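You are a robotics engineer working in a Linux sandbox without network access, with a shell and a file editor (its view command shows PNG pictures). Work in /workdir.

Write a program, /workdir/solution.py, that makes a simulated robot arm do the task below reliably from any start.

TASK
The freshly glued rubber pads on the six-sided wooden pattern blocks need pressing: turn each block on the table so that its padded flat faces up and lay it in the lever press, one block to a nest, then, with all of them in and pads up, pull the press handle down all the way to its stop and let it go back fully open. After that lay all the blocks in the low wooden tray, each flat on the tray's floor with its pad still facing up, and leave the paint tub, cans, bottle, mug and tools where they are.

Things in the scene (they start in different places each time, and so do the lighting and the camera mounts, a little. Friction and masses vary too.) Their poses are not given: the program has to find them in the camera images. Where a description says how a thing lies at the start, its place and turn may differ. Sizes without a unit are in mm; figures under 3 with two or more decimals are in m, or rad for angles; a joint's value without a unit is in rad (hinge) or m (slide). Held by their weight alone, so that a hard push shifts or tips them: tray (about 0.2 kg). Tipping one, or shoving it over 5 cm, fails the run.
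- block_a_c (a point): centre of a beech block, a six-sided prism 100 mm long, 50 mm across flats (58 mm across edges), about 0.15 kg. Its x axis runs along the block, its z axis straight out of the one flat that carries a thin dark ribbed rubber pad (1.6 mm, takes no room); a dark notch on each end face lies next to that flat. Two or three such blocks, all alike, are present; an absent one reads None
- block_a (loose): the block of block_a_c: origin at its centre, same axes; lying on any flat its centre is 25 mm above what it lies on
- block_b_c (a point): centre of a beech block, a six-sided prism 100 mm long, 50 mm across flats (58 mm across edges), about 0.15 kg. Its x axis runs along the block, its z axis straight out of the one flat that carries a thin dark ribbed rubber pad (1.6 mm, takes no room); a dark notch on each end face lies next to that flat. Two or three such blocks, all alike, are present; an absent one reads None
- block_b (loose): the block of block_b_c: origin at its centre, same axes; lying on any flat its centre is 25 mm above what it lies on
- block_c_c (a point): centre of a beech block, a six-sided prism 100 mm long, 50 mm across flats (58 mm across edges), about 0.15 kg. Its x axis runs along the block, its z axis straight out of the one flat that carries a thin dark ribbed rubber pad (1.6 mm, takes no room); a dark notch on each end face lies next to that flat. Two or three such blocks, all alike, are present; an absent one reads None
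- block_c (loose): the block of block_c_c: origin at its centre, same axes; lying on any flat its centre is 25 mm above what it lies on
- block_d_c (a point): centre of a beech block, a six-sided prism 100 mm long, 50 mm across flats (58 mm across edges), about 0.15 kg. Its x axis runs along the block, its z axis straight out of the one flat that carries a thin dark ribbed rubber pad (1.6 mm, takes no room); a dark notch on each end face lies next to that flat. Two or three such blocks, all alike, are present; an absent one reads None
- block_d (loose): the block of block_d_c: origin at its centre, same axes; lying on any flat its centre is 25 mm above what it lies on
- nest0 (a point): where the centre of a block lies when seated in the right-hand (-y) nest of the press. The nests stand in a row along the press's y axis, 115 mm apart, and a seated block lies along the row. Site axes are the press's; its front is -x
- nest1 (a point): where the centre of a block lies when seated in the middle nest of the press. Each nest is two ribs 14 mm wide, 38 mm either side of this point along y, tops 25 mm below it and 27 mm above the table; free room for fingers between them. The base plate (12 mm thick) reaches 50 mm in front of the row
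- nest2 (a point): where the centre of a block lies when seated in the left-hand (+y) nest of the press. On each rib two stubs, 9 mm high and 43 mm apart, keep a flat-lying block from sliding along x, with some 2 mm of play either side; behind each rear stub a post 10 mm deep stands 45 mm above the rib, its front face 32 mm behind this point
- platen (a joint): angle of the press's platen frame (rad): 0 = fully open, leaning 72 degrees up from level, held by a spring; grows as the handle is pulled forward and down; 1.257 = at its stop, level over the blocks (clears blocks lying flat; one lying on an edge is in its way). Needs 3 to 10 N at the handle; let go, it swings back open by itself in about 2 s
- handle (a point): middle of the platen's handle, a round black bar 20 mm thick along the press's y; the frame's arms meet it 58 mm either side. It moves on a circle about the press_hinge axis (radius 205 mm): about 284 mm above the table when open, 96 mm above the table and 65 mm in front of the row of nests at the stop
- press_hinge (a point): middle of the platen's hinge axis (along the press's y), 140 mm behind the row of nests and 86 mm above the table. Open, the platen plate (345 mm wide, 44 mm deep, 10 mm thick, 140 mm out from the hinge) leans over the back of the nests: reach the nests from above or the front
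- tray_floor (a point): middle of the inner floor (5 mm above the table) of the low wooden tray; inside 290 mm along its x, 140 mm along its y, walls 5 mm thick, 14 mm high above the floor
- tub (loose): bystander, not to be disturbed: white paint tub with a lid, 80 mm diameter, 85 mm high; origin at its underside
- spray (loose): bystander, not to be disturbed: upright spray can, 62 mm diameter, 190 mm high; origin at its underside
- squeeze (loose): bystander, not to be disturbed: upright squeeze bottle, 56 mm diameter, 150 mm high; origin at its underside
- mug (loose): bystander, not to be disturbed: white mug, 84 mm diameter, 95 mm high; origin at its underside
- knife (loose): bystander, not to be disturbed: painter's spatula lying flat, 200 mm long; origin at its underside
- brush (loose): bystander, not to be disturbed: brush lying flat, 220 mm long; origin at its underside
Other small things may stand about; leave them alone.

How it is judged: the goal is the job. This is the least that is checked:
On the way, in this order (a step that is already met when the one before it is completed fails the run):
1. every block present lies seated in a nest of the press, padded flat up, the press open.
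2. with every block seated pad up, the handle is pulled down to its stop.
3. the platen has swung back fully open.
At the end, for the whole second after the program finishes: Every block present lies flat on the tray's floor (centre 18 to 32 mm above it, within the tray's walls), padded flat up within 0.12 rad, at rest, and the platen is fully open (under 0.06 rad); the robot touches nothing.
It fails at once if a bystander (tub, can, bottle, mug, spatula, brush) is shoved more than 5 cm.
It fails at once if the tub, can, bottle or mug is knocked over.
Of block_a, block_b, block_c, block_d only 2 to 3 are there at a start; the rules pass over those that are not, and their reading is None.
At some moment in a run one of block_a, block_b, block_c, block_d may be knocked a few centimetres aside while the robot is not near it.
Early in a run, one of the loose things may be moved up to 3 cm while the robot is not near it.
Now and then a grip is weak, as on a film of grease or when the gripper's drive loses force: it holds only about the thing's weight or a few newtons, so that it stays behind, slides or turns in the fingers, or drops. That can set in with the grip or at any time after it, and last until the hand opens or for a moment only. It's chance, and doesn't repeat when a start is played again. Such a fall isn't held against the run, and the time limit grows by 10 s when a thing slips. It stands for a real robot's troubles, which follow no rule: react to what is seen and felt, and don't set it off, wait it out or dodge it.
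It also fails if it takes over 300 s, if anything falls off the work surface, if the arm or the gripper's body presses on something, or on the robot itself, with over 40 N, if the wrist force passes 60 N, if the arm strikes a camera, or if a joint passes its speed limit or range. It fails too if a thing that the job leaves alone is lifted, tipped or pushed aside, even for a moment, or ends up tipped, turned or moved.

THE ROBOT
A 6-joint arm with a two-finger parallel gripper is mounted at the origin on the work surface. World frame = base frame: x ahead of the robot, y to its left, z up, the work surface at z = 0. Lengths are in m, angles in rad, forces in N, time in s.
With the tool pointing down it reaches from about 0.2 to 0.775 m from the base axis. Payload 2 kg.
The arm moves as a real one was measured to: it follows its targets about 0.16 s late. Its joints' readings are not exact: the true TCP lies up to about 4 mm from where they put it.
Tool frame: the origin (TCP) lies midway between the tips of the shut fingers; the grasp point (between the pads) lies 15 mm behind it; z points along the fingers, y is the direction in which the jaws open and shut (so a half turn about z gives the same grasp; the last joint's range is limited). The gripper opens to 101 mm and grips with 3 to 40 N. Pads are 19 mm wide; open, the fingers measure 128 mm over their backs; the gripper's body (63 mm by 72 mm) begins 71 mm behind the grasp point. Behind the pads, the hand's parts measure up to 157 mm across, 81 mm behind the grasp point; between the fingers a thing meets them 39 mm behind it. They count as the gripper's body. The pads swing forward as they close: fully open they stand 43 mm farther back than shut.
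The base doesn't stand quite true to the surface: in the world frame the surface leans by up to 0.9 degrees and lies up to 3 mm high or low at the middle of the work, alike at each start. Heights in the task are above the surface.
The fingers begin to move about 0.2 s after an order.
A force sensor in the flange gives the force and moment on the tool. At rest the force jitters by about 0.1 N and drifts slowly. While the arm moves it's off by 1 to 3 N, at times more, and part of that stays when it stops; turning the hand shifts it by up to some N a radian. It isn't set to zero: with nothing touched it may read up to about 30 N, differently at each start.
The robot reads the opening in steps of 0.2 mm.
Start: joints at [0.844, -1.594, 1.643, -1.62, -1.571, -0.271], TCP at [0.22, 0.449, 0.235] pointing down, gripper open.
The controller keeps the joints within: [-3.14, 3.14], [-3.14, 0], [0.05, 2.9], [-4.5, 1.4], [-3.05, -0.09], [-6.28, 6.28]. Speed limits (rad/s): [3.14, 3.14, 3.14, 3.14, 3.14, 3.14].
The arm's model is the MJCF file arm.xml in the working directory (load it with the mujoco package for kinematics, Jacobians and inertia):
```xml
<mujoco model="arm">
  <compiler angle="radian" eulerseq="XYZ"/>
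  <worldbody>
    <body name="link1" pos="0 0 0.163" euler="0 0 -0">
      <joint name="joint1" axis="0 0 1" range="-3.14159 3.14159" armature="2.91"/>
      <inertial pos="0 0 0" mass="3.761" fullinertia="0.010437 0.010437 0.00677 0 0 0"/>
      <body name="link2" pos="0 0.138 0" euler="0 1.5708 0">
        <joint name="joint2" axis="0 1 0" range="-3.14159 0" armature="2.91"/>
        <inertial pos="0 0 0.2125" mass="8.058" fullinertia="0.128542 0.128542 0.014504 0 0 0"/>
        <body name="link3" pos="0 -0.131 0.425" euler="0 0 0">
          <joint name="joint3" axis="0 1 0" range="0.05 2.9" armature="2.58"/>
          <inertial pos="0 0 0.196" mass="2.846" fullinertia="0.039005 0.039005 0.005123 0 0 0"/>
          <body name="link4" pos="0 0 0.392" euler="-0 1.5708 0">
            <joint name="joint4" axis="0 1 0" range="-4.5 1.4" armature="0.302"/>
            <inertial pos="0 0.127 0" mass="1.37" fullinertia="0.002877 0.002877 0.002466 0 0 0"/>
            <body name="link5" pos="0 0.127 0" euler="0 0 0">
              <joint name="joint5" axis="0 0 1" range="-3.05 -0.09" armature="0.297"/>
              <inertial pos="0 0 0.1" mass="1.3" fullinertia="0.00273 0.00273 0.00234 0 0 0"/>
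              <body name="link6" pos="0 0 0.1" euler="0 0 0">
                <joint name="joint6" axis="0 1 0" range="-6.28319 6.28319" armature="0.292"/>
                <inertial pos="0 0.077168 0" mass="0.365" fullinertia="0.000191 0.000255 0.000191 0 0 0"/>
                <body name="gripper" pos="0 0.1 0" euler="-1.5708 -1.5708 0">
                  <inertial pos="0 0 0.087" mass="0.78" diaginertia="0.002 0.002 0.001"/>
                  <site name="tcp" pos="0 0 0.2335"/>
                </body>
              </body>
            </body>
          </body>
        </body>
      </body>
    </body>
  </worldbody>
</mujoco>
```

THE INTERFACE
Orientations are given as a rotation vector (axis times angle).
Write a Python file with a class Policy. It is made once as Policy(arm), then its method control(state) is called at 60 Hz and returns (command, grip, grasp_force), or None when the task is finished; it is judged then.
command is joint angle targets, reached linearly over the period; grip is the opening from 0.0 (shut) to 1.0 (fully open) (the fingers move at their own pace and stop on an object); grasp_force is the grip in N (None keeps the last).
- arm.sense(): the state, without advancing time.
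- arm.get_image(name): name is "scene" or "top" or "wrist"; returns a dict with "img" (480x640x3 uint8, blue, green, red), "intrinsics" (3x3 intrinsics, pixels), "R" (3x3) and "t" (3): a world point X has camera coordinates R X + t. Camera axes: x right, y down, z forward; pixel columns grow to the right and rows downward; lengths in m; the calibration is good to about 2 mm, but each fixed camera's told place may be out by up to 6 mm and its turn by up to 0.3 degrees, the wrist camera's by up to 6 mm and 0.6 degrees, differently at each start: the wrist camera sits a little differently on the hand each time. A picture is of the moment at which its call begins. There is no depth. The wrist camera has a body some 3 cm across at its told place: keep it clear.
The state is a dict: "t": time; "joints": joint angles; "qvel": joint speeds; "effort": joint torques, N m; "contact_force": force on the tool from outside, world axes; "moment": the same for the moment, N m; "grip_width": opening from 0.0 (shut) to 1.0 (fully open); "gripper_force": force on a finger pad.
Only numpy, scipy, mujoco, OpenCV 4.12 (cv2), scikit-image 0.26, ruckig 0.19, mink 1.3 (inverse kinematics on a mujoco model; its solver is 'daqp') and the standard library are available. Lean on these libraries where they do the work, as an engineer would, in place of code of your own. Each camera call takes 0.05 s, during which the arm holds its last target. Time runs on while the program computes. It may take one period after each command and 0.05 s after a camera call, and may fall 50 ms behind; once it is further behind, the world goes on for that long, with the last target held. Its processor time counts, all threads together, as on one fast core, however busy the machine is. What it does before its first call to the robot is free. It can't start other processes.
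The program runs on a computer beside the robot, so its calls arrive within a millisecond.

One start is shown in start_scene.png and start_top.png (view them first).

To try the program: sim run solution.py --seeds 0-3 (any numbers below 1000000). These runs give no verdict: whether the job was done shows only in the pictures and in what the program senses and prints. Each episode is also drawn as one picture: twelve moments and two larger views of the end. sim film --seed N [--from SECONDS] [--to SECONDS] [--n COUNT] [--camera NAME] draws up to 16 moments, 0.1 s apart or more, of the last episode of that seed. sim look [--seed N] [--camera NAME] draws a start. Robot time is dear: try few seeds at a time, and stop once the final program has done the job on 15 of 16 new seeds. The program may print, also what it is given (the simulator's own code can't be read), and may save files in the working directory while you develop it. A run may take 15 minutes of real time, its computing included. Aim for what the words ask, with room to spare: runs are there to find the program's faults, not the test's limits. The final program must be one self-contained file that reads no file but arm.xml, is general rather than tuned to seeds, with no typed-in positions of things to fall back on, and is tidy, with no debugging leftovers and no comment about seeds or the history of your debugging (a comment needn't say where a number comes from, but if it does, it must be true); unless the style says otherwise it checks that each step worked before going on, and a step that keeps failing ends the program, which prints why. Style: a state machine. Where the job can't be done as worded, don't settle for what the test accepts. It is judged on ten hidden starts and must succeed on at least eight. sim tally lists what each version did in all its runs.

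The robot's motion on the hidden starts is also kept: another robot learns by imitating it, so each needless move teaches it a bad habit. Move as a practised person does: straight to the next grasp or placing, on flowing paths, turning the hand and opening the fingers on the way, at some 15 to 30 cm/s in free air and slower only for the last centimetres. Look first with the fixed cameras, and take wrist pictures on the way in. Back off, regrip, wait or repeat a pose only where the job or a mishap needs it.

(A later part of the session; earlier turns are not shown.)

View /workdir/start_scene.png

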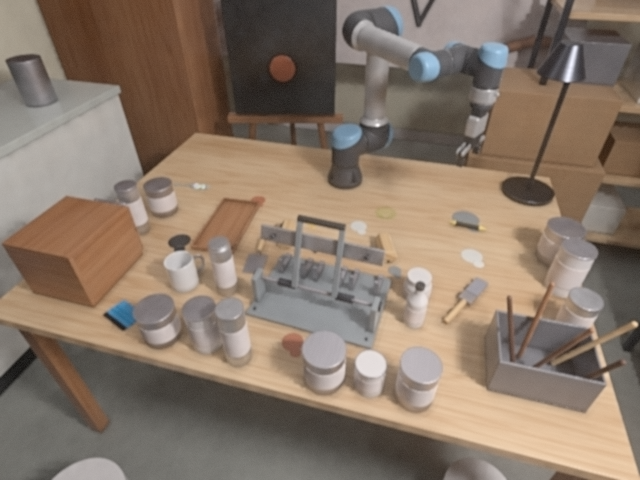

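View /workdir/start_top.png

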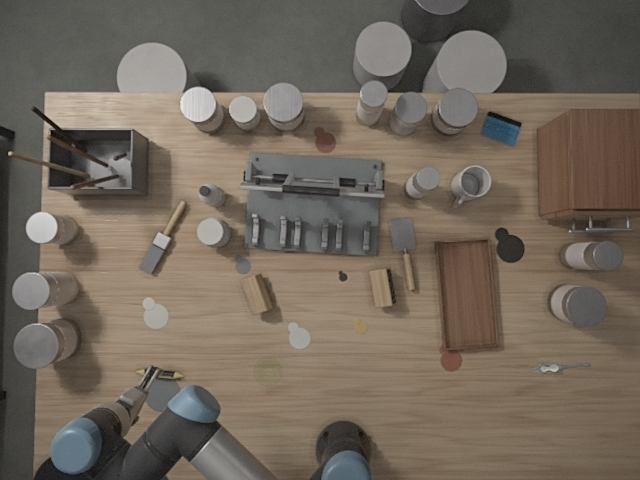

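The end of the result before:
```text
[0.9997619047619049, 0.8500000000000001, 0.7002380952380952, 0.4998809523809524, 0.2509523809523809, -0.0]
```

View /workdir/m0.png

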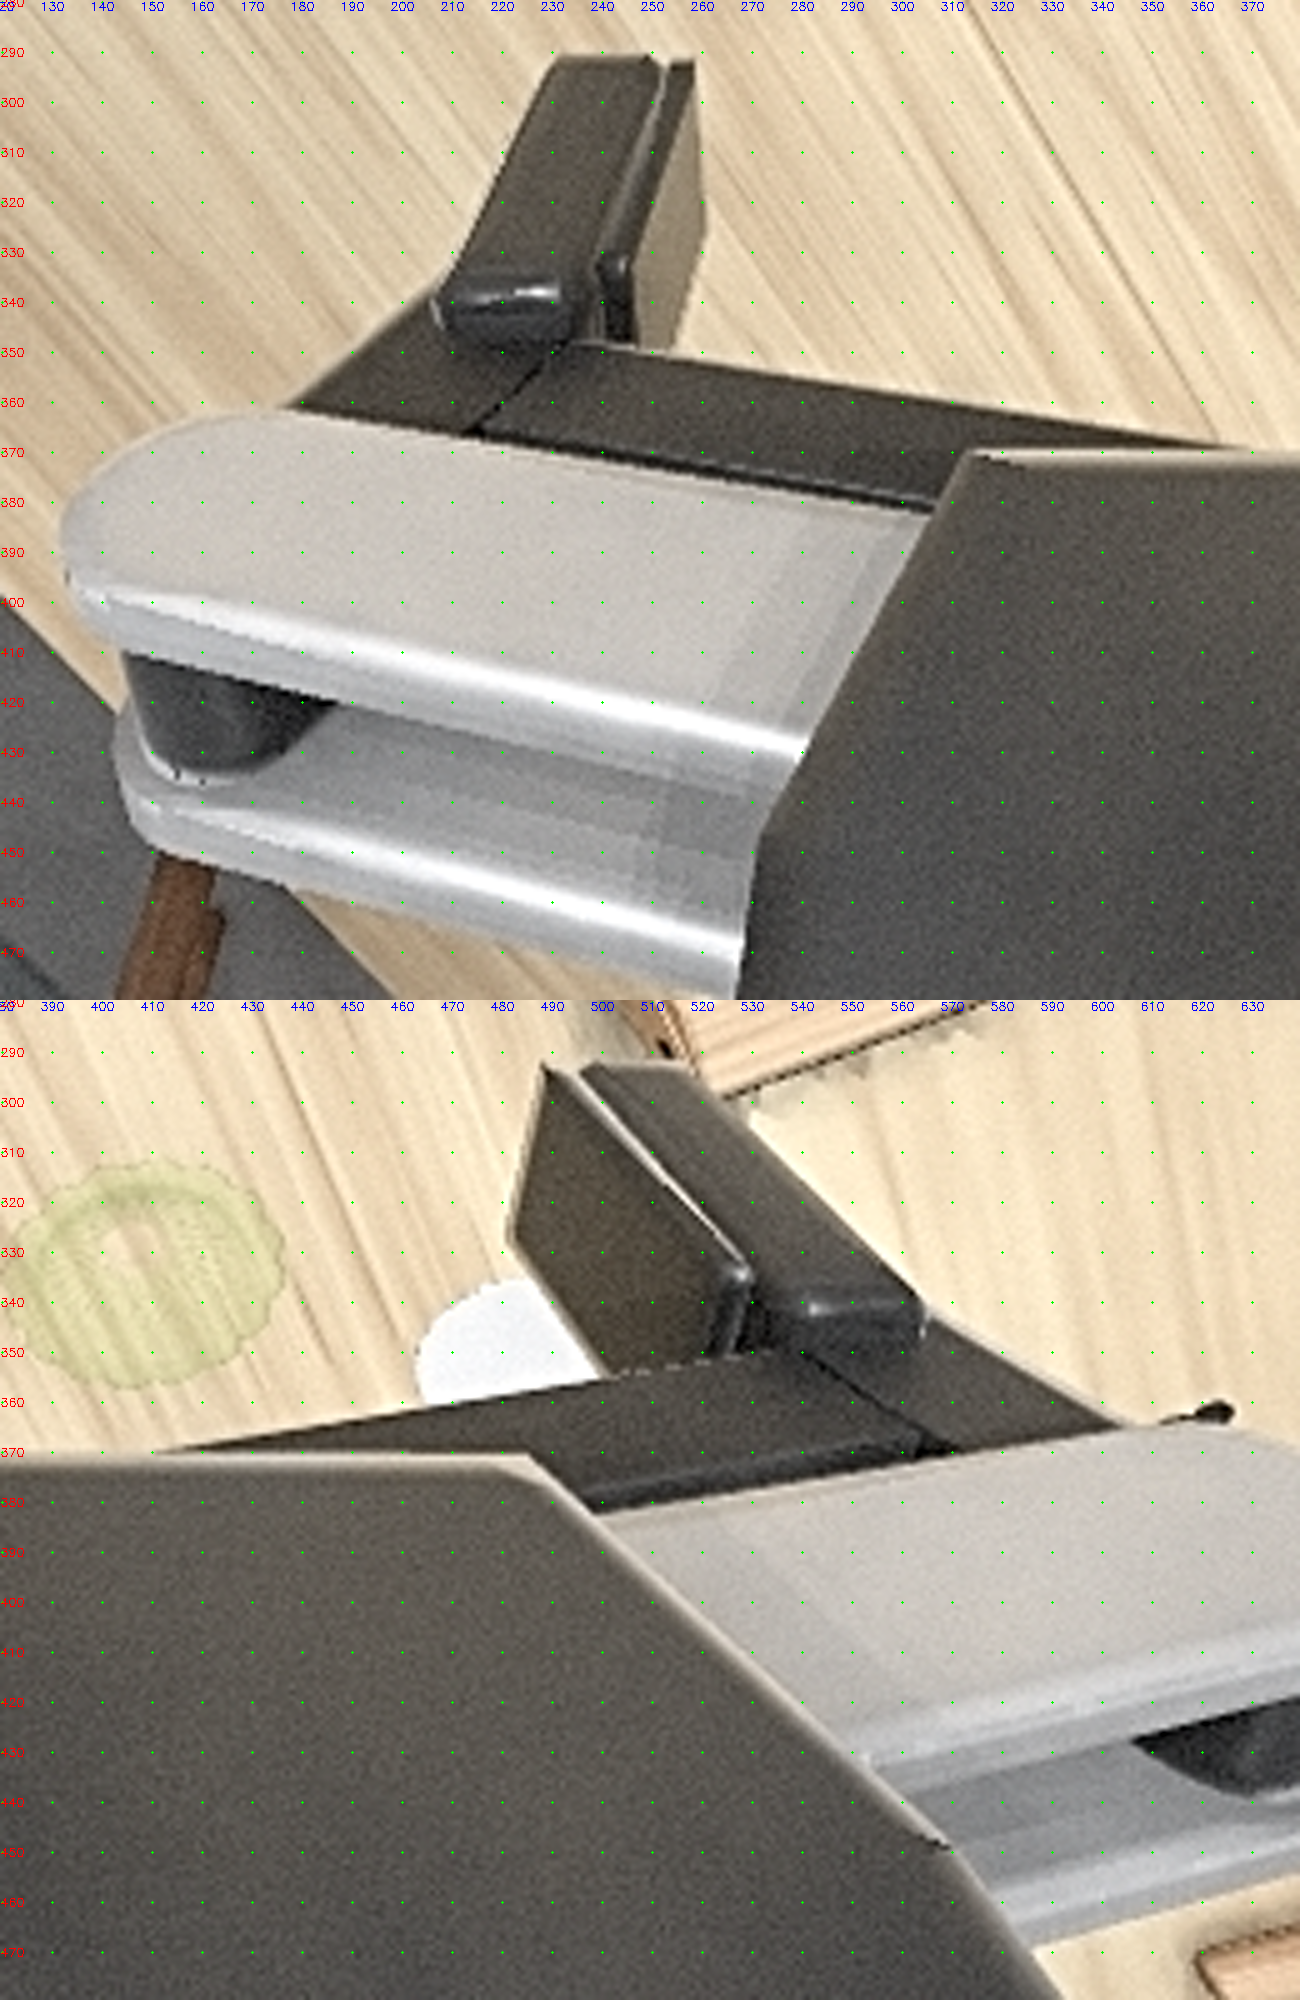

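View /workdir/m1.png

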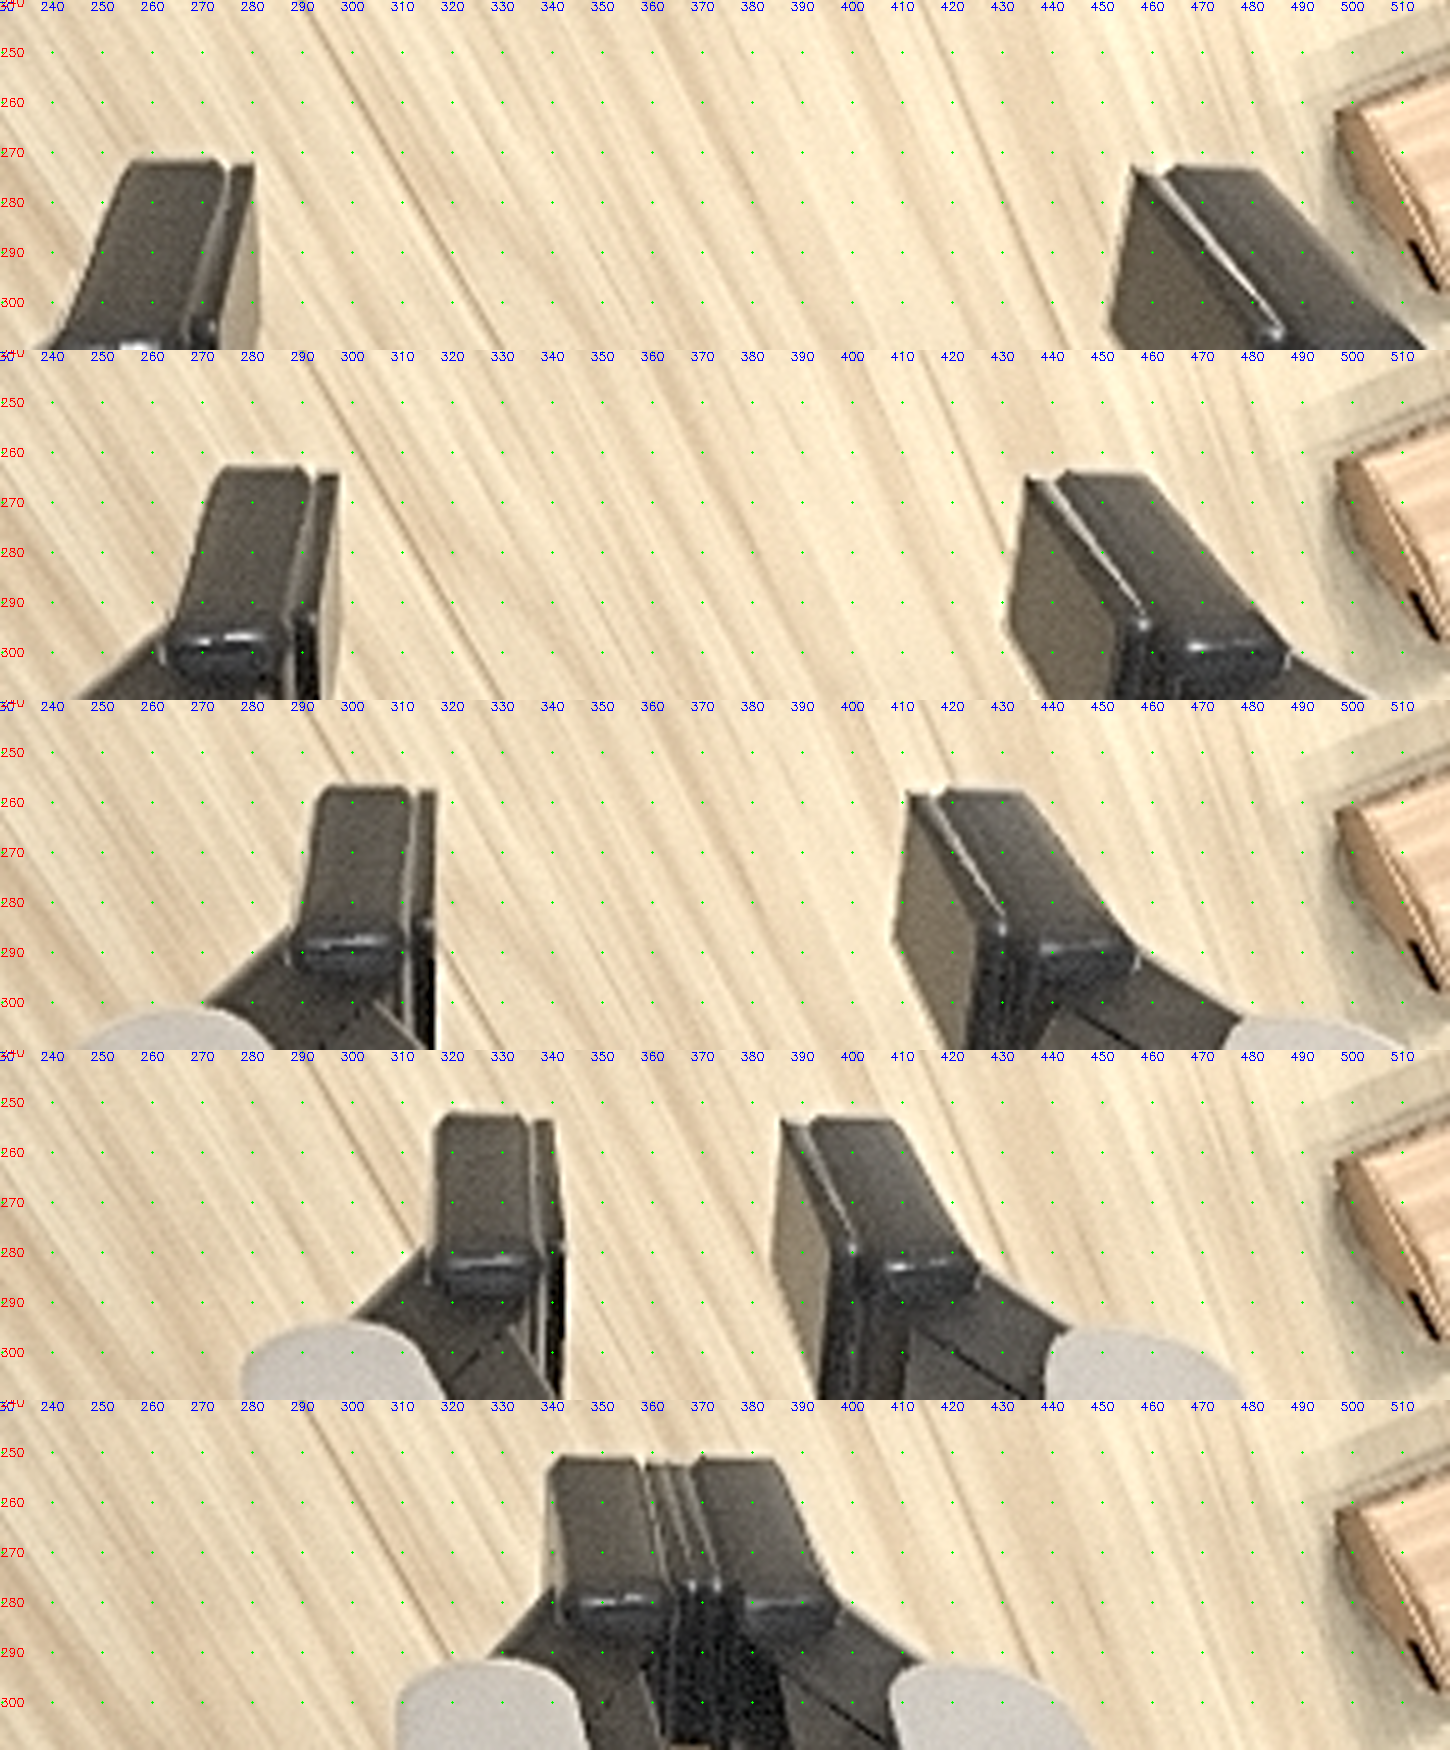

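```bash
cd /workdir; cat > cal.py <<'E'
import pickle,numpy as np,cv2,mujoco
from scipy.optimize import least_squares
from scipy.spatial.transform import Rotation as Ro
np.set_printoptions(precision=2,suppress=True,linewidth=160)
m=mujoco.MjModel.from_xml_path('arm.xml');d=mujoco.MjData(m)
def fk(q):
    d.qpos[:]=q;mujoco.mj_kinematics(m,d);return d.site_xpos[0].copy(),d.site_xmat[0].reshape(3,3).copy()
rec,_=pickle.load(open('d/views.pkl','rb'));W=[r for r in rec if r[0]=='wrist']
K=np.array(W[0][2]['intrinsics']);p,T=fk(W[0][1]['joints']);R=W[0][2]['R'];c0=T.T@(-R.T@W[0][2]['t']-p);R0=R@T
for w in W:
    p,T=fk(w[1]['joints']);print((T.T@(-w[2]['R'].T@w[2]['t']-p)-c0)*1e3,end='')
print()
# rectify, match
S=1000;sift=cv2.SIFT_create(contrastThreshold=.008,edgeThreshold=25);F=[]
A=np.array([[0,-1/S,.85],[-1/S,0,.7],[0,0,1]])
for w in W:
    H=K@np.c_[w[2]['R'][:,:2],w[2]['t']]@A;g=cv2.cvtColor(w[2]['img'],6);mk=np.zeros_like(g);mk[5:283,5:-5]=255
    r=cv2.warpPerspective(g,H,(1300,850),flags=17);mk=cv2.warpPerspective(mk,H,(1300,850),flags=16)
    F.append((r,mk,H))
M=[]
for i in range(len(W)):
  for j in range(i):
    mk=cv2.erode(F[i][1]&F[j][1],np.ones((61,61)))
    mk[:40]=0;mk[-40:]=0;mk[:,:40]=0;mk[:,-40:]=0
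    P=cv2.goodFeaturesToTrack(F[i][0],150,.0005,15,mask=mk,blockSize=15)
    if P is None: continue
    for x,y in P[:,0].astype(int):
        c=cv2.matchTemplate(F[j][0][y-34:y+35,x-34:x+35],F[i][0][y-18:y+19,x-18:x+19],cv2.TM_CCOEFF_NORMED);_,v,_,(u,w)=cv2.minMaxLoc(c)
        if v>.85 and 2<u<30 and 2<w<30 and min(v-c[w,u-3],v-c[w,u+3],v-c[w-3,u],v-c[w+3,u])>.03:
            du=(c[w,u-1]-c[w,u+1])/2/(c[w,u-1]+c[w,u+1]-2*v);dw=(c[w-1,u]-c[w+1,u])/2/(c[w-1,u]+c[w+1,u]-2*v)
            a=F[i][2]@[x,y,1];b=F[j][2]@[x+u+du-16,y+w+dw-16,1]
            if v>.96 and a[2]>0 and b[2]>0:M.append((i,j,*a[:2]/a[2],*b[:2]/b[2]))
M=np.array(M);print(len(M));I,J=M[:,0].astype(int),M[:,1].astype(int)
op=np.array([1,.85,.7002,.4999,.251,0])*.1008
L=[(258.5,291.6),(280.3,272.4),(297.3,264.1),(316.8,257.5),(340.2,253.4),(363.2,252.2)];Rr=[(487.8,291.9),(455.8,272.5),(434.8,264.3),(410.8,257.7),(385.8,253.4),(363.2,252.2)]
def cam(x): return Ro.from_rotvec(x[3:6]).as_matrix()@R0,c0+x[:3]
def pr(x,X):
    R,c=cam(x);v=(np.array(X)-c)@R.T@K.T;return v[...,:2]/v[...,2:]
def ray(x,u):
    R,c=cam(x);return np.c_[u,np.ones(len(u))]@np.linalg.inv(K).T@R
def tab(x):
    R,c=cam(x);P=[fk(w[1]['joints']+x[15:21]) for w in W];p=np.array([a for a,b in P]);T=np.array([b for a,b in P]);o=[]
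    n=np.array([-x[13],-x[14],1])
    for i,u in((I,M[:,2:4]),(J,M[:,4:6])):
        e=(u-K[:2,2])/K[0,0];u=K[:2,2]+K[0,0]*e*(1+x[22]*(e*e).sum(1))[:,None]
        C=p[i]+T[i]@c;D=np.einsum('nij,nj->ni',T[i],ray(x,u));o.append(C+D*((([.45,0,x[12]]-C)@n)/(D@n))[:,None])
    return (o[0]-o[1])[:,:2].ravel()*1e3
def fing(x):
    r=[]
    for k in range(6):r+=[pr(x,(x[21],-op[k]/2,-x[6+k]))-L[k],pr(x,(x[21],op[k]/2,-x[6+k]))-Rr[k]]
    r+=[pr(x,(-x[21],-op[0]/2,-x[6]))-(261,326.5),pr(x,(-x[21],op[0]/2,-x[6]))-(480.7,327.3),pr(x,(-x[21],op[3]/2,-x[9]))-(408,287.5),pr(x,(-x[21],op[2]/2,-x[8]))-(430.7,295.5)]
    return np.r_[np.ravel(r)/.4,x[11]/.0003,(x[6]-.043)/.0005]
x0=np.zeros(23);x0[21]=.0095
for a,b in((1,0),(0,1),(1,.4)):
    s=least_squares(lambda x:np.r_[a*fing(x),b*tab(x),x[:3]/.004,x[3:6]/.006,x[15:21]/.002,(x-x0)*.1],x0,loss='soft_l1',x_scale=.001);x=s.x
    print(a,b,'cam',x[:6]*1e3,'ret',x[6:12]*1e3,'table',x[12:15]*1e3,'dq',x[15:21]*1e3,x[21:]*1e3,np.median(abs(tab(x))),abs(fing(x)).mean())
def bp(u,xp):
    D=ray(x,[u])[0];c=cam(x)[1];return (c+D*(xp/1e3-c[0])/D[0])*1e3
def sym(a,b):
    s=least_squares(lambda X:np.r_[pr(x,X*[1,-1,1])-a,pr(x,X)-b],[0,.03,-.05]);return s.x*1e3,s.fun
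for n,a,b in[('tip out',(231,290.8),(516,291.7)),('tip in',(250,290.8),(498.5,291.7)),('back',(210,333),(562,338)),('body',(313.5,369.3),(485,370.3)),('body2',(272,444),(569,447)),('link',(233,347.5),(540,349)),('silver',(213,366.5),(571,370)),('pad rear',(246,331),(524,333))]:print(n,*sym(a,b))
for xp in(4,6,8,10,12,14):print(xp,'link',[bp(u,xp)[1:] for u in((260,351.7),(350,366.3),(430,366.6),(490,356.4))],'silver',[bp(u,xp)[1:] for u in((200,364.6),(300,381.5),(505,381.2),(590,367.3))])
pickle.dump(x,open('d/cal.pkl','wb'));print(c0,R0)
E
python3 cal.py
```

```text
[0. 0. 0.][-0.01 -0.    0.  ][-0.    0.01  0.  ][ 0.   -0.01 -0.  ][-0. -0.  0.][-0.  0.  0.][-0.  0.  0.][-0.   -0.    0.01][-0.    0.01  0.  ][ 0.    0.01 -0.  ][ 0.    0.01 -0.  ][-0.01  0.    0.  ][-0. -0.  0.][-0. -0. -0.][-0.  0. -0.]
140
1 0 cam [ 3.63  0.34  1.72 -2.8  10.33 -0.28] ret [42.49 24.33 15.33  7.12  1.84  0.16] table [0. 0. 0.] dq [0. 0. 0. 0. 0. 0.] [9.24 0.  ] 1.287725534066947 0.4163405580852483
0 1 cam [ 4.28 -1.02  0.27  0.48  4.26  2.84] ret [-0.  0.  0. -0. -0.  0.] table [ 0.39 11.34 15.44] dq [-0.    1.19 -0.77  2.15  2.44 -0.13] [ 9.5  -1.83] 0.21145487154719533 34.91407535613428
1 0.4 cam [ 4.09 -0.44  1.84  0.91  6.03  0.97] ret [42.75 24.64 15.72  7.58  2.33  0.44] table [-0.02 14.84 16.43] dq [-0.    0.43 -0.24  1.03  2.18 -1.31] [9.23 6.95] 0.3290905350295664 0.5095168211485919
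tip out [  9.59  62.54 -42.77] [-0.    0.08  0.   -0.08]
tip in [ 10.82  53.67 -44.81] [-0.    0.13  0.   -0.13]
back [ 10.29  62.13 -73.83] [-0.01  1.94  0.01 -1.93]
body [ 14.67  24.92 -94.88] [-0.    0.18  0.   -0.18]
body2 [  14.29   33.85 -117.89] [-0.    0.79  0.   -0.79]
link [  6.91  53.65 -76.44] [-0.    0.23  0.   -0.23]
silver [  7.18  57.7  -86.27] [-0.    1.09  0.   -1.09]
pad rear [ 10.42  49.73 -72.05] [-0.    0.56  0.   -0.56]
4 link [array([-44.61, -75.03]), array([-12.98, -82.04]), array([ 14.01, -82.04]), array([ 36.51, -77.02])] silver [array([-63.93, -81.5 ]), array([-29.46, -88.79]), array([ 36.12, -88.33]), array([ 67.77, -82.09])]
6 link [array([-44.08, -77.36]), array([-13.21, -84.2 ]), array([ 13.14, -84.2 ]), array([ 35.1, -79.3])] silver [array([-62.93, -83.67]), array([-29.29, -90.79]), array([ 34.71, -90.34]), array([ 65.61, -84.25])]
8 link [array([-43.55, -79.69]), array([-13.43, -86.36]), array([ 12.26, -86.36]), array([ 33.69, -81.58])] silver [array([-61.94, -85.85]), array([-29.13, -92.78]), array([ 33.31, -92.35]), array([ 63.44, -86.41])]
10 link [array([-43.02, -82.02]), array([-13.66, -88.52]), array([ 11.39, -88.52]), array([ 32.27, -83.86])] silver [array([-60.95, -88.02]), array([-28.96, -94.78]), array([ 31.91, -94.36]), array([ 61.28, -88.57])]
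12 link [array([-42.49, -84.34]), array([-13.89, -90.68]), array([ 10.52, -90.68]), array([ 30.86, -86.14])] silver [array([-59.95, -90.19]), array([-28.79, -96.78]), array([ 30.5 , -96.37]), array([ 59.12, -90.73])]
14 link [array([-41.96, -86.67]), array([-14.11, -92.83]), array([  9.64, -92.84]), array([ 29.45, -88.42])] silver [array([-58.96, -92.36]), array([-28.62, -98.78]), array([ 29.1 , -98.38]), array([ 56.96, -92.88])]
[ 0.08 -0.02 -0.17] [[ 0.    1.   -0.  ]
 [-0.93  0.   -0.37]
 [-0.37  0.    0.93]]
```

```bash
cd /workdir; cat > p1.py <<'E'
"""Turn six-sided blocks pad up, press them in the lever press and lay them in the tray.

A block lying on a flat can be gripped across two flats only with the hand leaning 30 degrees.
Leaning the other way before setting it down rolls it on by one flat; the last such roll is
made on the way to the nest.  Things are found in the top picture and measured, on the way in,
by fitting their edges to wrist pictures.  Poses are 4x4 matrices; units are m, rad, N and s.
"""
import itertools
from dataclasses import dataclass, field

import cv2
import mink
import mujoco
import numpy as np
import ruckig
from scipy import ndimage
from scipy.spatial.transform import Rotation

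MM = 1e-3
PERIOD = 1 / 60
FLAT = np.pi / 3                   # from one flat of a block to the next
LEAN = FLAT / 2
UP = np.array([0.0, 0.0, 1.0])

HALF_LENGTH = 0.050                # block
APOTHEM = 0.025
NEST_Y = (-0.115, 0.0, 0.115)      # press frame: origin on the table under the middle nest
NEST_Z = 0.052
HINGE = (0.140, 0.0, 0.086)
STROKE = 1.257
HANDLE = (-0.2048, 0.0, 0.010)     # platen frame: origin on the hinge, level at the stop
TRAY_FLOOR = 0.005                 # tray frame: origin on the table under its middle
TRAY_HALF = (0.145, 0.070)


# ---------------------------------------------------------------- geometry

def frame(position=(0, 0, 0), yaw=0.0, pitch=0.0, roll=0.0):
    pose = np.eye(4)
    pose[:3, :3] = Rotation.from_euler("ZYX", (yaw, pitch, roll)).as_matrix()
    pose[:3, 3] = position
    return pose


def inverse(pose):
    return np.linalg.inv(pose)


def transform(pose, points):
    return np.asarray(points) @ pose[:3, :3].T + pose[:3, 3]


def nudged(pose, step):
    """The pose after a small shift and turn along its own axes."""
    change = np.eye(4)
    change[:3, :3] = Rotation.from_rotvec(step[3:]).as_matrix()
    change[:3, 3] = step[:3]
    return pose @ change


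def shifted(pose, offset):
    return frame(offset) @ pose


def wrap(angle):
    return (angle + np.pi) % (2 * np.pi) - np.pi


def heading(pose):
    return np.arctan2(pose[1, 0], pose[0, 0])


def distance(a, b):
    return np.linalg.norm(a[:3, 3] - b[:3, 3])


class Prism:
    """A convex polygon (3D corners, in order) swept along a vector square to it."""

    def __init__(self, polygon, sweep, smooth=False):
        base, sweep = np.array(polygon, float), np.array(sweep, float)
        following = np.roll(base, -1, axis=0)
        axis = sweep / np.linalg.norm(sweep)
        sides = np.cross(following - base, axis)
        sides /= np.linalg.norm(sides, axis=1)[:, None]
        sides *= np.sign(sides[0] @ (base[0] - base.mean(0)))
        caps = np.tile(axis, (len(base), 1))
        self.base, self.sweep, self.smooth = base, sweep, smooth
        self.corners = np.vstack([base, base + sweep])
        # One row an edge: its two ends and the normals of the two faces that meet there.
        self.edges = np.vstack([np.stack(part, 1) for part in (
            (base, base + sweep, sides, np.roll(sides, 1, axis=0)),
            (base, following, sides, -caps),
            (base + sweep, following + sweep, sides, caps))])

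    def surface(self, spacing=0.007):
        """Points spread over the swept faces."""
        def along(a, b):
            return np.linspace(a, b, int(np.linalg.norm(b - a) / spacing) + 2)
        ring = np.vstack([along(a, b)[1:] for a, b in zip(self.base, np.roll(self.base, -1, 0))])
        return (ring[:, None] + along(np.zeros(3), self.sweep)).reshape(-1, 3)


def box(x, y, z):
    """A box from its three ranges in mm."""
    polygon = [(x[i], y[0], z[j]) for i, j in ((0, 0), (1, 0), (1, 1), (0, 1))]
    return Prism(np.multiply(polygon, MM), (0, (y[1] - y[0]) * MM, 0))


class Shape:
    """A rigid thing made of prisms; if they are all boxes they may hide one another."""

    def __init__(self, parts, boxes=False):
        self.edges = np.vstack([part.edges for part in parts])
        self.sharp = np.concatenate([[not part.smooth] * len(part.edges) for part in parts])
        self.corners = np.vstack([part.corners for part in parts])
        self.surface = np.vstack([part.surface() for part in parts])
        self.bounds = np.array([(part.corners.min(0) + 1e-4, part.corners.max(0) - 1e-4)
                                for part in parts if boxes], np.float32).reshape(-1, 2, 3)

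    def facing_edges(self, eye):
        facing = np.einsum("efk,ek->ef", self.edges[:, 2:], eye - self.edges[:, 0]) > 0
        return self.edges[facing.any(1) & (self.sharp | ~facing.all(1)), :2]

    def hides(self, points, eye):
        enter, leave = 0.0, 1.0
        for k, start in enumerate(points.T.astype(np.float32)):
            low, high = (self.bounds[:, :, k].T[..., None] - start) / (float(eye[k]) - start + 1e-9)
            enter = np.maximum(enter, np.minimum(low, high))
            leave = np.minimum(leave, np.maximum(low, high))
        return (enter < leave).any(0)


class Outline:
    """Edges that are always in view."""

    def __init__(self, edges):
        self.edges = edges

    def facing_edges(self, eye):
        return self.edges

    def hides(self, points, eye):
        return np.zeros(len(points), bool)


def block_shape():
    angles = LEAN + FLAT * np.arange(6)
    radius = APOTHEM / np.cos(LEAN)
    polygon = np.c_[np.full(6, -HALF_LENGTH), radius * np.sin(angles), radius * np.cos(angles)]
    return Shape([Prism(polygon, (2 * HALF_LENGTH, 0, 0))])


def press_shape():
    parts = [box((-50, 190), (-180, 180), (0, 12))]
    for nest, side in itertools.product(NEST_Y, (-38, 38)):
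        y = nest / MM + side + np.array([-7, 7])
        parts += [box((-38, 42), y, (12, 27)), box((-31.5, -21.5), y, (27, 36)),
                  box((21.5, 31.5), y, (27, 36)), box((32, 42), y, (27, 72))]
    return Shape(parts, boxes=True)


def platen_shape():
    angles = np.linspace(0, 2 * np.pi, 16, endpoint=False)
    circle = np.c_[0.010 * np.cos(angles), np.full(16, -0.065), 0.010 * np.sin(angles)]
    return Shape([Prism(circle + HANDLE, (0, 0.130, 0), smooth=True),
                  box((-162, -118), (-172.5, 172.5), (-5, 5))])


def tray_shape():
    ends = [box(x, (-75, 75), (0, 19)) for x in ((-150, -145), (145, 150))]
    sides = [box((-150, 150), y, (0, 19)) for y in ((-75, -70), (70, 75))]
    return Shape(ends + sides + [box((-145, 145), (-70, 70), (0, 5))], boxes=True)


def open_hand_outline():
    """Edges of the fully open gripper that the wrist camera sees, in the tool frame."""
    half = MM * np.array([
        ((10.0, 54.5, -43.2), (10.0, 61.0, -43.2)),      # finger tip
        ((8.0, 50.4, -42.8), (-8.0, 50.4, -42.8)),       # end of the pad
        ((9.6, 62.7, -46.0), (9.6, 62.7, -68.0)),        # back of the finger
        ((6.0, 16.0, -83.6), (6.0, 35.0, -79.35)),       # inner link
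        ((11.5, 34.0, -95.2), (11.5, 55.0, -90.85)),     # outer link
        ((14.6, 27.2, -100.8), (14.6, 33.0, -115.8))])   # cover
    return Outline(np.vstack([half, half * (1, -1, 1)]))


BLOCK, PRESS, PLATEN, TRAY = block_shape(), press_shape(), platen_shape(), tray_shape()
OPEN_HAND = open_hand_outline()


def setback(width):
    """How far the finger tips stand behind the TCP at an opening."""
    return np.interp(width, (0, 0.025, 0.0504, 0.0706, 0.0857, 0.095, 0.101),
                     (0, 0.002, 0.0073, 0.0154, 0.0245, 0.0335, 0.043))


def hand_boxes(width):
    """The hand at an opening as boxes (low corner, high corner) in the tool frame."""
    y, z = width / 2 / MM, -setback(width) / MM
    half = np.array([((-10, y, z - 32), (10, y + 13, z)),                 # finger
                     ((-8, y, z - 45), (8, y + 20, z - 32)),
                     ((-12, y + 2, z - 61), (12, y + 28, z - 45))])       # knuckle
    mirrored = np.sort(half * (1, -1, 1), axis=1)
    rest = [((-12, -y - 20, -112), (12, y + 20, z - 45)),                 # links
            ((-32, -36, -240), (32, 36, -86)),                            # body
            ((60, -44, -196), (106, 0, -152))]                            # camera
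    return MM * np.vstack([half, mirrored, rest])


def box_corners(boxes):
    picks = np.array(list(itertools.product((0, 1), repeat=3)))
    return boxes[:, picks, np.arange(3)]


# ---------------------------------------------------------------- pictures

LOG_LEVELS = np.log(np.arange(256, dtype=np.float32) + 10)
# From log blue, green, red to brightness, warmth (red over blue) and redness (red over yellow).
CHANNELS = np.array([[1 / 3, 1 / 3, 1 / 3], [-2.5, 0, 2.5], [2, -6, 4]], np.float32)


class View:
    """A picture with the pose of its camera and a mask of what is hidden in it."""

    def __init__(self, picture):
        self.intrinsics = np.array(picture["intrinsics"], float)
        to_camera = np.eye(4)
        to_camera[:3] = np.c_[picture["R"], picture["t"]]
        self.pose = inverse(to_camera)
        self.colour = cv2.transform(cv2.LUT(picture["img"], LOG_LEVELS), CHANNELS)
        self.hidden = np.zeros(self.colour.shape[:2], np.uint8)

    def project(self, points):
        rays = transform(inverse(self.pose), points) @ self.intrinsics.T
        return rays[..., :2] / np.maximum(rays[..., 2:], 0.01)

    def masked(self, solids):
        """The hidden mask with some convex solids, given by their corners, added."""
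        mask = self.hidden.copy()
        for corners in solids:
            hull = cv2.convexHull(self.project(corners).round().astype(np.int32))
            cv2.fillConvexPoly(mask, hull, 1)
            cv2.polylines(mask, [hull], True, 1, 5)
        return mask

    def sample(self, pixels, hidden=None):
        """Colour and visibility at a 2D array of pixel places."""
        pixels = pixels.astype(np.float32)
        hidden = self.hidden if hidden is None else hidden
        colour = cv2.remap(self.colour, pixels, None, cv2.INTER_LINEAR,
                           borderMode=cv2.BORDER_REPLICATE)
        return colour, cv2.remap(hidden, pixels, None, cv2.INTER_NEAREST, borderValue=1) == 0


@dataclass
class Fit:
    pose: np.ndarray
    score: float = 0.0             # 0..1: how well the edges in view are met
    seen: float = 0.0              # share of the edges that is in view


def edge_pieces(view, shape, pose):
    """The edges that face the camera, cut short: their middles and half spans, own frame."""
    eye = (inverse(pose) @ view.pose)[:3, 3]
    edges = shape.facing_edges(eye)
    ends = view.project(transform(pose, edges))
    length = np.linalg.norm(ends[:, 1] - ends[:, 0], axis=1)
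    counts = np.where(length > 5, np.minimum(np.ceil(length / 16), 30), 0).astype(int)
    owner = np.repeat(np.arange(len(edges)), counts)
    order = np.arange(len(owner)) - (np.cumsum(counts) - counts)[owner]
    span = (edges[owner, 1] - edges[owner, 0]) / counts[owner, None]
    middles = edges[owner, 0] + span * (order[:, None] + 0.5)
    keep = ~shape.hides(middles, eye)
    return middles[keep], span[keep] / 2


def colour_steps(profiles, visible, offsets):
    """Places and strengths (0..1) of the strongest colour steps along each profile."""
    slope = np.linalg.norm(ndimage.gaussian_filter1d(profiles, 1.0, axis=1, order=1), axis=2)
    before, here, after = slope[:, :-2], slope[:, 1:-1], slope[:, 2:]
    peak = (here >= before) & (here > after) & visible[:, :-2] & visible[:, 2:]
    strength = np.where(peak, here ** 1.5 / (here ** 1.5 + 0.04 ** 1.5), 0)
    place = offsets[1:-1] + peak * (before - after) / np.minimum(2 * (before + after) - 4 * here, -1e-9)
    best = np.argsort(-strength, axis=1)[:, :10]
    return np.take_along_axis(place, best, 1), np.take_along_axis(strength, best, 1)


SCATTER = np.vstack([np.zeros(6), np.random.default_rng(0).uniform(-2, 2, (159, 6))])


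def fit_edges(view, shape, prior, spread, hidden=None):
    """Fit a shape's edges to a picture.

    spread holds the prior's standard deviations along and about its own axes.  Reweighted
    least squares runs from many starts at once, so wood grain and shadows do not trap it.
    """
    spread, state, result = np.asarray(spread, float), np.zeros(6), Fit(prior)
    for starts in (SCATTER, 0.15 * SCATTER[:24]):
        pose = nudged(prior, state * spread)
        middles, halves = edge_pieces(view, shape, pose)
        if len(middles) < 6:
            return Fit(prior)
        pixels = view.project(transform(pose, middles))
        keep = view.sample(pixels[None], hidden)[1][0]
        if keep.sum() < 6:
            return Fit(prior)
        middles, halves, pixels = middles[keep], halves[keep], pixels[keep]
        along = view.project(transform(pose, middles + halves)) - pixels
        across = along[:, ::-1] * (1, -1) / np.linalg.norm(along, axis=1)[:, None]
        moved = [view.project(transform(nudged(pose, step), middles)) for step in np.diag(spread) / 100]
        jacobian = 100 * np.einsum("jnk,nk->nj", moved - pixels, across)

        reach = int(np.clip(np.abs(starts @ jacobian.T).max() * 0.7 + 4, 6, 40))
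        offsets = np.arange(-reach, reach + 1, dtype=np.float32)
        lines = (pixels[:, None] + offsets[:, None] * across[:, None]).astype(np.float32)
        strips = [view.sample(lines + (t * along[:, None]).astype(np.float32), hidden)
                  for t in np.linspace(-0.8, 0.8, 7)]
        places, strengths = colour_steps(sum(colour for colour, _ in strips) / len(strips),
                                         strips[1][1] & strips[-2][1], offsets)

        rows = np.arange(len(pixels))
        outer = np.einsum("ni,nj->nij", jacobian, jacobian).reshape(-1, 36)
        misses = (places[:, None] - offsets[:, None]) ** 2
        steps = starts.copy()
        for blur in (3.0, 1.5, 0.9):
            nearest = (strengths[:, None] / (1 + misses / blur ** 2)).argmax(2)
            for _ in range(3):
                shift = steps @ jacobian.T
                pick = nearest[rows, np.clip(np.rint(shift).astype(int) + reach, 0, 2 * reach)]
                target = places[rows, pick]
                match = strengths[rows, pick] * np.exp(-0.5 * ((target - shift) / blur) ** 2)
                weight = match / blur ** 2
                steps = np.linalg.solve((weight @ outer).reshape(-1, 6, 6) + np.eye(6),
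                                        ((weight * target) @ jacobian - state)[..., None])[..., 0]
            merit = match.sum(1) - 0.25 * ((state + steps) ** 2).sum(1)
            ranking = np.argsort(-merit)[:max(8, len(steps) // 3)]
            steps, score = steps[ranking], match[ranking[0]].mean()
        state = state + steps[0]
        result = Fit(nudged(prior, state * spread), score, keep.mean())
    return result
E
cat > dbg.py <<'E'
import pickle,time,numpy as np,cv2,mujoco
np.set_printoptions(precision=2,suppress=True,linewidth=180)
from p1 import *
cv2.setNumThreads(1)
_m=mujoco.MjModel.from_xml_path('arm.xml');_d=mujoco.MjData(_m)
def fk(q):
    _d.qpos[:]=q;mujoco.mj_kinematics(_m,_d);T=np.eye(4);T[:3,3]=_d.site_xpos[0];T[:3,:3]=_d.site_xmat[0].reshape(3,3);return T
def six(T): return np.r_[T[:3,3]*1e3,Rotation.from_matrix(T[:3,:3]).as_euler('ZYX',degrees=True)]
def draw(I,v,shape,pose,f=1,col=(0,255,0),o=(0,0)):
    m,h=edge_pieces(v,shape,pose)
    for a,b in zip(v.project(transform(pose,m-.6*h)),v.project(transform(pose,m+.6*h))):
        if max(abs(a).max(),abs(b).max())<2000:cv2.line(I,tuple((((a-o+.5)*f-.5)*16).astype(int).tolist()),tuple((((b-o+.5)*f-.5)*16).astype(int).tolist()),col,1,cv2.LINE_AA,4)
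def grid(X,n,name='m.png'):
    X=list(X)+[X[0]*0]*(-len(X)%n);cv2.imwrite(name,np.vstack([np.hstack(X[i:i+n]) for i in range(0,len(X),n)]))
def calib(r):
    v=View(r[2]);T=fk(r[1]['joints']);told=inverse(T)@v.pose
    o=Outline(transform(inverse(told),OPEN_HAND.edges));f=fit_edges(v,o,v.pose,[.004]*3+[.006]*3)
    return inverse(f.pose)@v.pose,f,v,o
E
cat > t1.py <<'E'
from dbg import *
A=[];X=[]
for s in range(20):
    r=pickle.load(open(f'd/start{s}.pkl','rb'))[2];t=time.time();c,f,v,o=calib(r);print(s,six(c),round(f.score,2),round(time.time()-t,3));A.append(six(c))
print(np.mean(A,0),np.std(A,0))
rec,_=pickle.load(open('d/views.pkl','rb'));c=calib(rec[2])[0]
for r in rec[3:-2]:print(six(calib(r)[0]))
v=View(rec[0][2]);P=fit_edges(v,PRESS,frame((.6,.025,0),-.07),[.015,.015,.001,.001,.001,.05]);print(six(P.pose),P.score)
for k in (9,10,11,12,13,14,15):
    r=rec[k];v=View(r[2]);v.pose=v.pose@c;v.hidden=v.masked(transform(fk(r[1]['joints']),box_corners(hand_boxes(.101)[:-2])))
    t=time.time();f=fit_edges(v,PRESS,P.pose,[.007,.007,.004,.012,.012,.015]);print(k,six(f.pose),round(f.score,2),round(f.seen,2),round(time.time()-t,3))
    I=cv2.resize(r[2]['img'],None,fx=2,fy=2,interpolation=2);draw(I,v,PRESS,f.pose,2);draw(I,v,PLATEN,f.pose@frame(HINGE,pitch=STROKE),2,(0,0,255));X.append(I)
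grid([X[1][:800,400:1200],X[3][:800,300:1100],X[5][:800,200:1000],X[6][:800,300:1100]],2)
E
OMP_NUM_THREADS=1 python3 t1.py
```

View /workdir/m.png

```text
0 [-2.55 -5.21  2.2   0.3   0.23 -0.45] 0.83 0.011
1 [ 2.62 -2.98  2.51  0.17  0.4  -0.09] 0.79 0.009
2 [-0.95 -5.62 -0.74 -0.37 -0.07 -0.36] 0.8 0.007
3 [-0.92 -1.83  3.72  0.07  0.25 -0.36] 0.81 0.007
4 [ 0.03  0.68 -2.68  0.33 -0.03 -0.47] 0.86 0.007
5 [ 0.79  3.95  0.3  -0.06 -0.82 -0.1 ] 0.86 0.007
6 [-2.95 -1.87  6.17  0.21  0.31 -0.1 ] 0.79 0.007
7 [ 2.29 -1.89  2.6   0.3  -0.24 -0.35] 0.84 0.006
8 [ 2.06 -2.23  2.84 -0.25 -0.18 -0.04] 0.83 0.007
9 [-1.22 -2.21  3.15  0.07 -0.48 -0.49] 0.85 0.007
10 [ 3.45 -4.43 -2.2   0.24  0.08 -0.55] 0.84 0.007
11 [-0.73 -5.55 -1.64 -0.15 -0.47 -0.42] 0.84 0.006
12 [ 1.88  0.38  5.83  0.14 -0.57 -0.02] 0.8 0.007
13 [-0.03 -1.96  4.33  0.12 -1.16 -0.24] 0.84 0.007
14 [ 0.17 -3.47  2.1   0.24 -0.58 -0.1 ] 0.88 0.007
15 [ 5.64 -0.52  5.46  0.1  -0.16 -0.05] 0.79 0.007
16 [ 2.1  -4.73  3.96 -0.04 -0.5  -0.2 ] 0.78 0.006
17 [ 1.01  1.64  6.64 -0.26 -0.22 -0.1 ] 0.84 0.006
18 [ 0.19 -5.19  4.7  -0.09 -0.5  -0.14] 0.85 0.007
19 [ 1.87 -2.04  2.09 -0.3   0.24 -0.04] 0.76 0.006
[ 0.74 -2.25  2.57  0.04 -0.22 -0.23] [2.02 2.5  2.69 0.21 0.4  0.17]
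[-0.83 -4.16  0.37 -0.18 -0.18  0.1 ]
[-1.03 -4.44  0.21 -0.22 -0.14 -0.02]
[-1.19 -4.52  0.06 -0.22 -0.06 -0.02]
[-1.08 -4.25  0.18 -0.23 -0.08  0.08]
[-0.91 -4.32  0.36 -0.21 -0.18  0.02]
[-1.34 -4.39 -0.05 -0.3   0.03  0.06]
[-0.47 -5.4  -0.19 -0.28 -0.3  -0.35]
[-0.37 -5.15 -0.35 -0.29 -0.3  -0.21]
[-1.08 -4.5   0.24 -0.23 -0.13 -0.05]
[-1.06 -4.44  0.25 -0.25 -0.16 -0.03]
[-1.54 -3.92 -0.18 -0.33  0.13  0.28]
[-0.81 -4.25  0.03 -0.19 -0.22  0.09]
[-1.04 -5.77 -1.02 -0.38 -0.02 -0.39]
[-0.84 -4.31  0.21 -0.21 -0.21  0.04]
[610.41  34.86   0.12  -3.64  -0.    -0.  ] 0.5241712549696125
9 [603.27  34.26   6.04  -2.9   -0.26   1.11] 0.48 0.81 0.015
10 [604.44  32.82   3.1   -3.72  -0.84   0.09] 0.44 0.87 0.021
11 [604.41  32.88   1.72  -3.36  -0.46   0.54] 0.54 0.81 0.021
12 [604.8   32.04   2.64  -3.31  -1.05   0.71] 0.55 1.0 0.016
13 [603.48  33.5    2.99  -3.57  -0.48   0.36] 0.49 1.0 0.018
14 [603.65  33.21   2.58  -3.35  -0.7    0.62] 0.47 0.75 0.017
15 [604.36  33.43   2.98  -3.29  -1.65   0.52] 0.59 1.0 0.013
```

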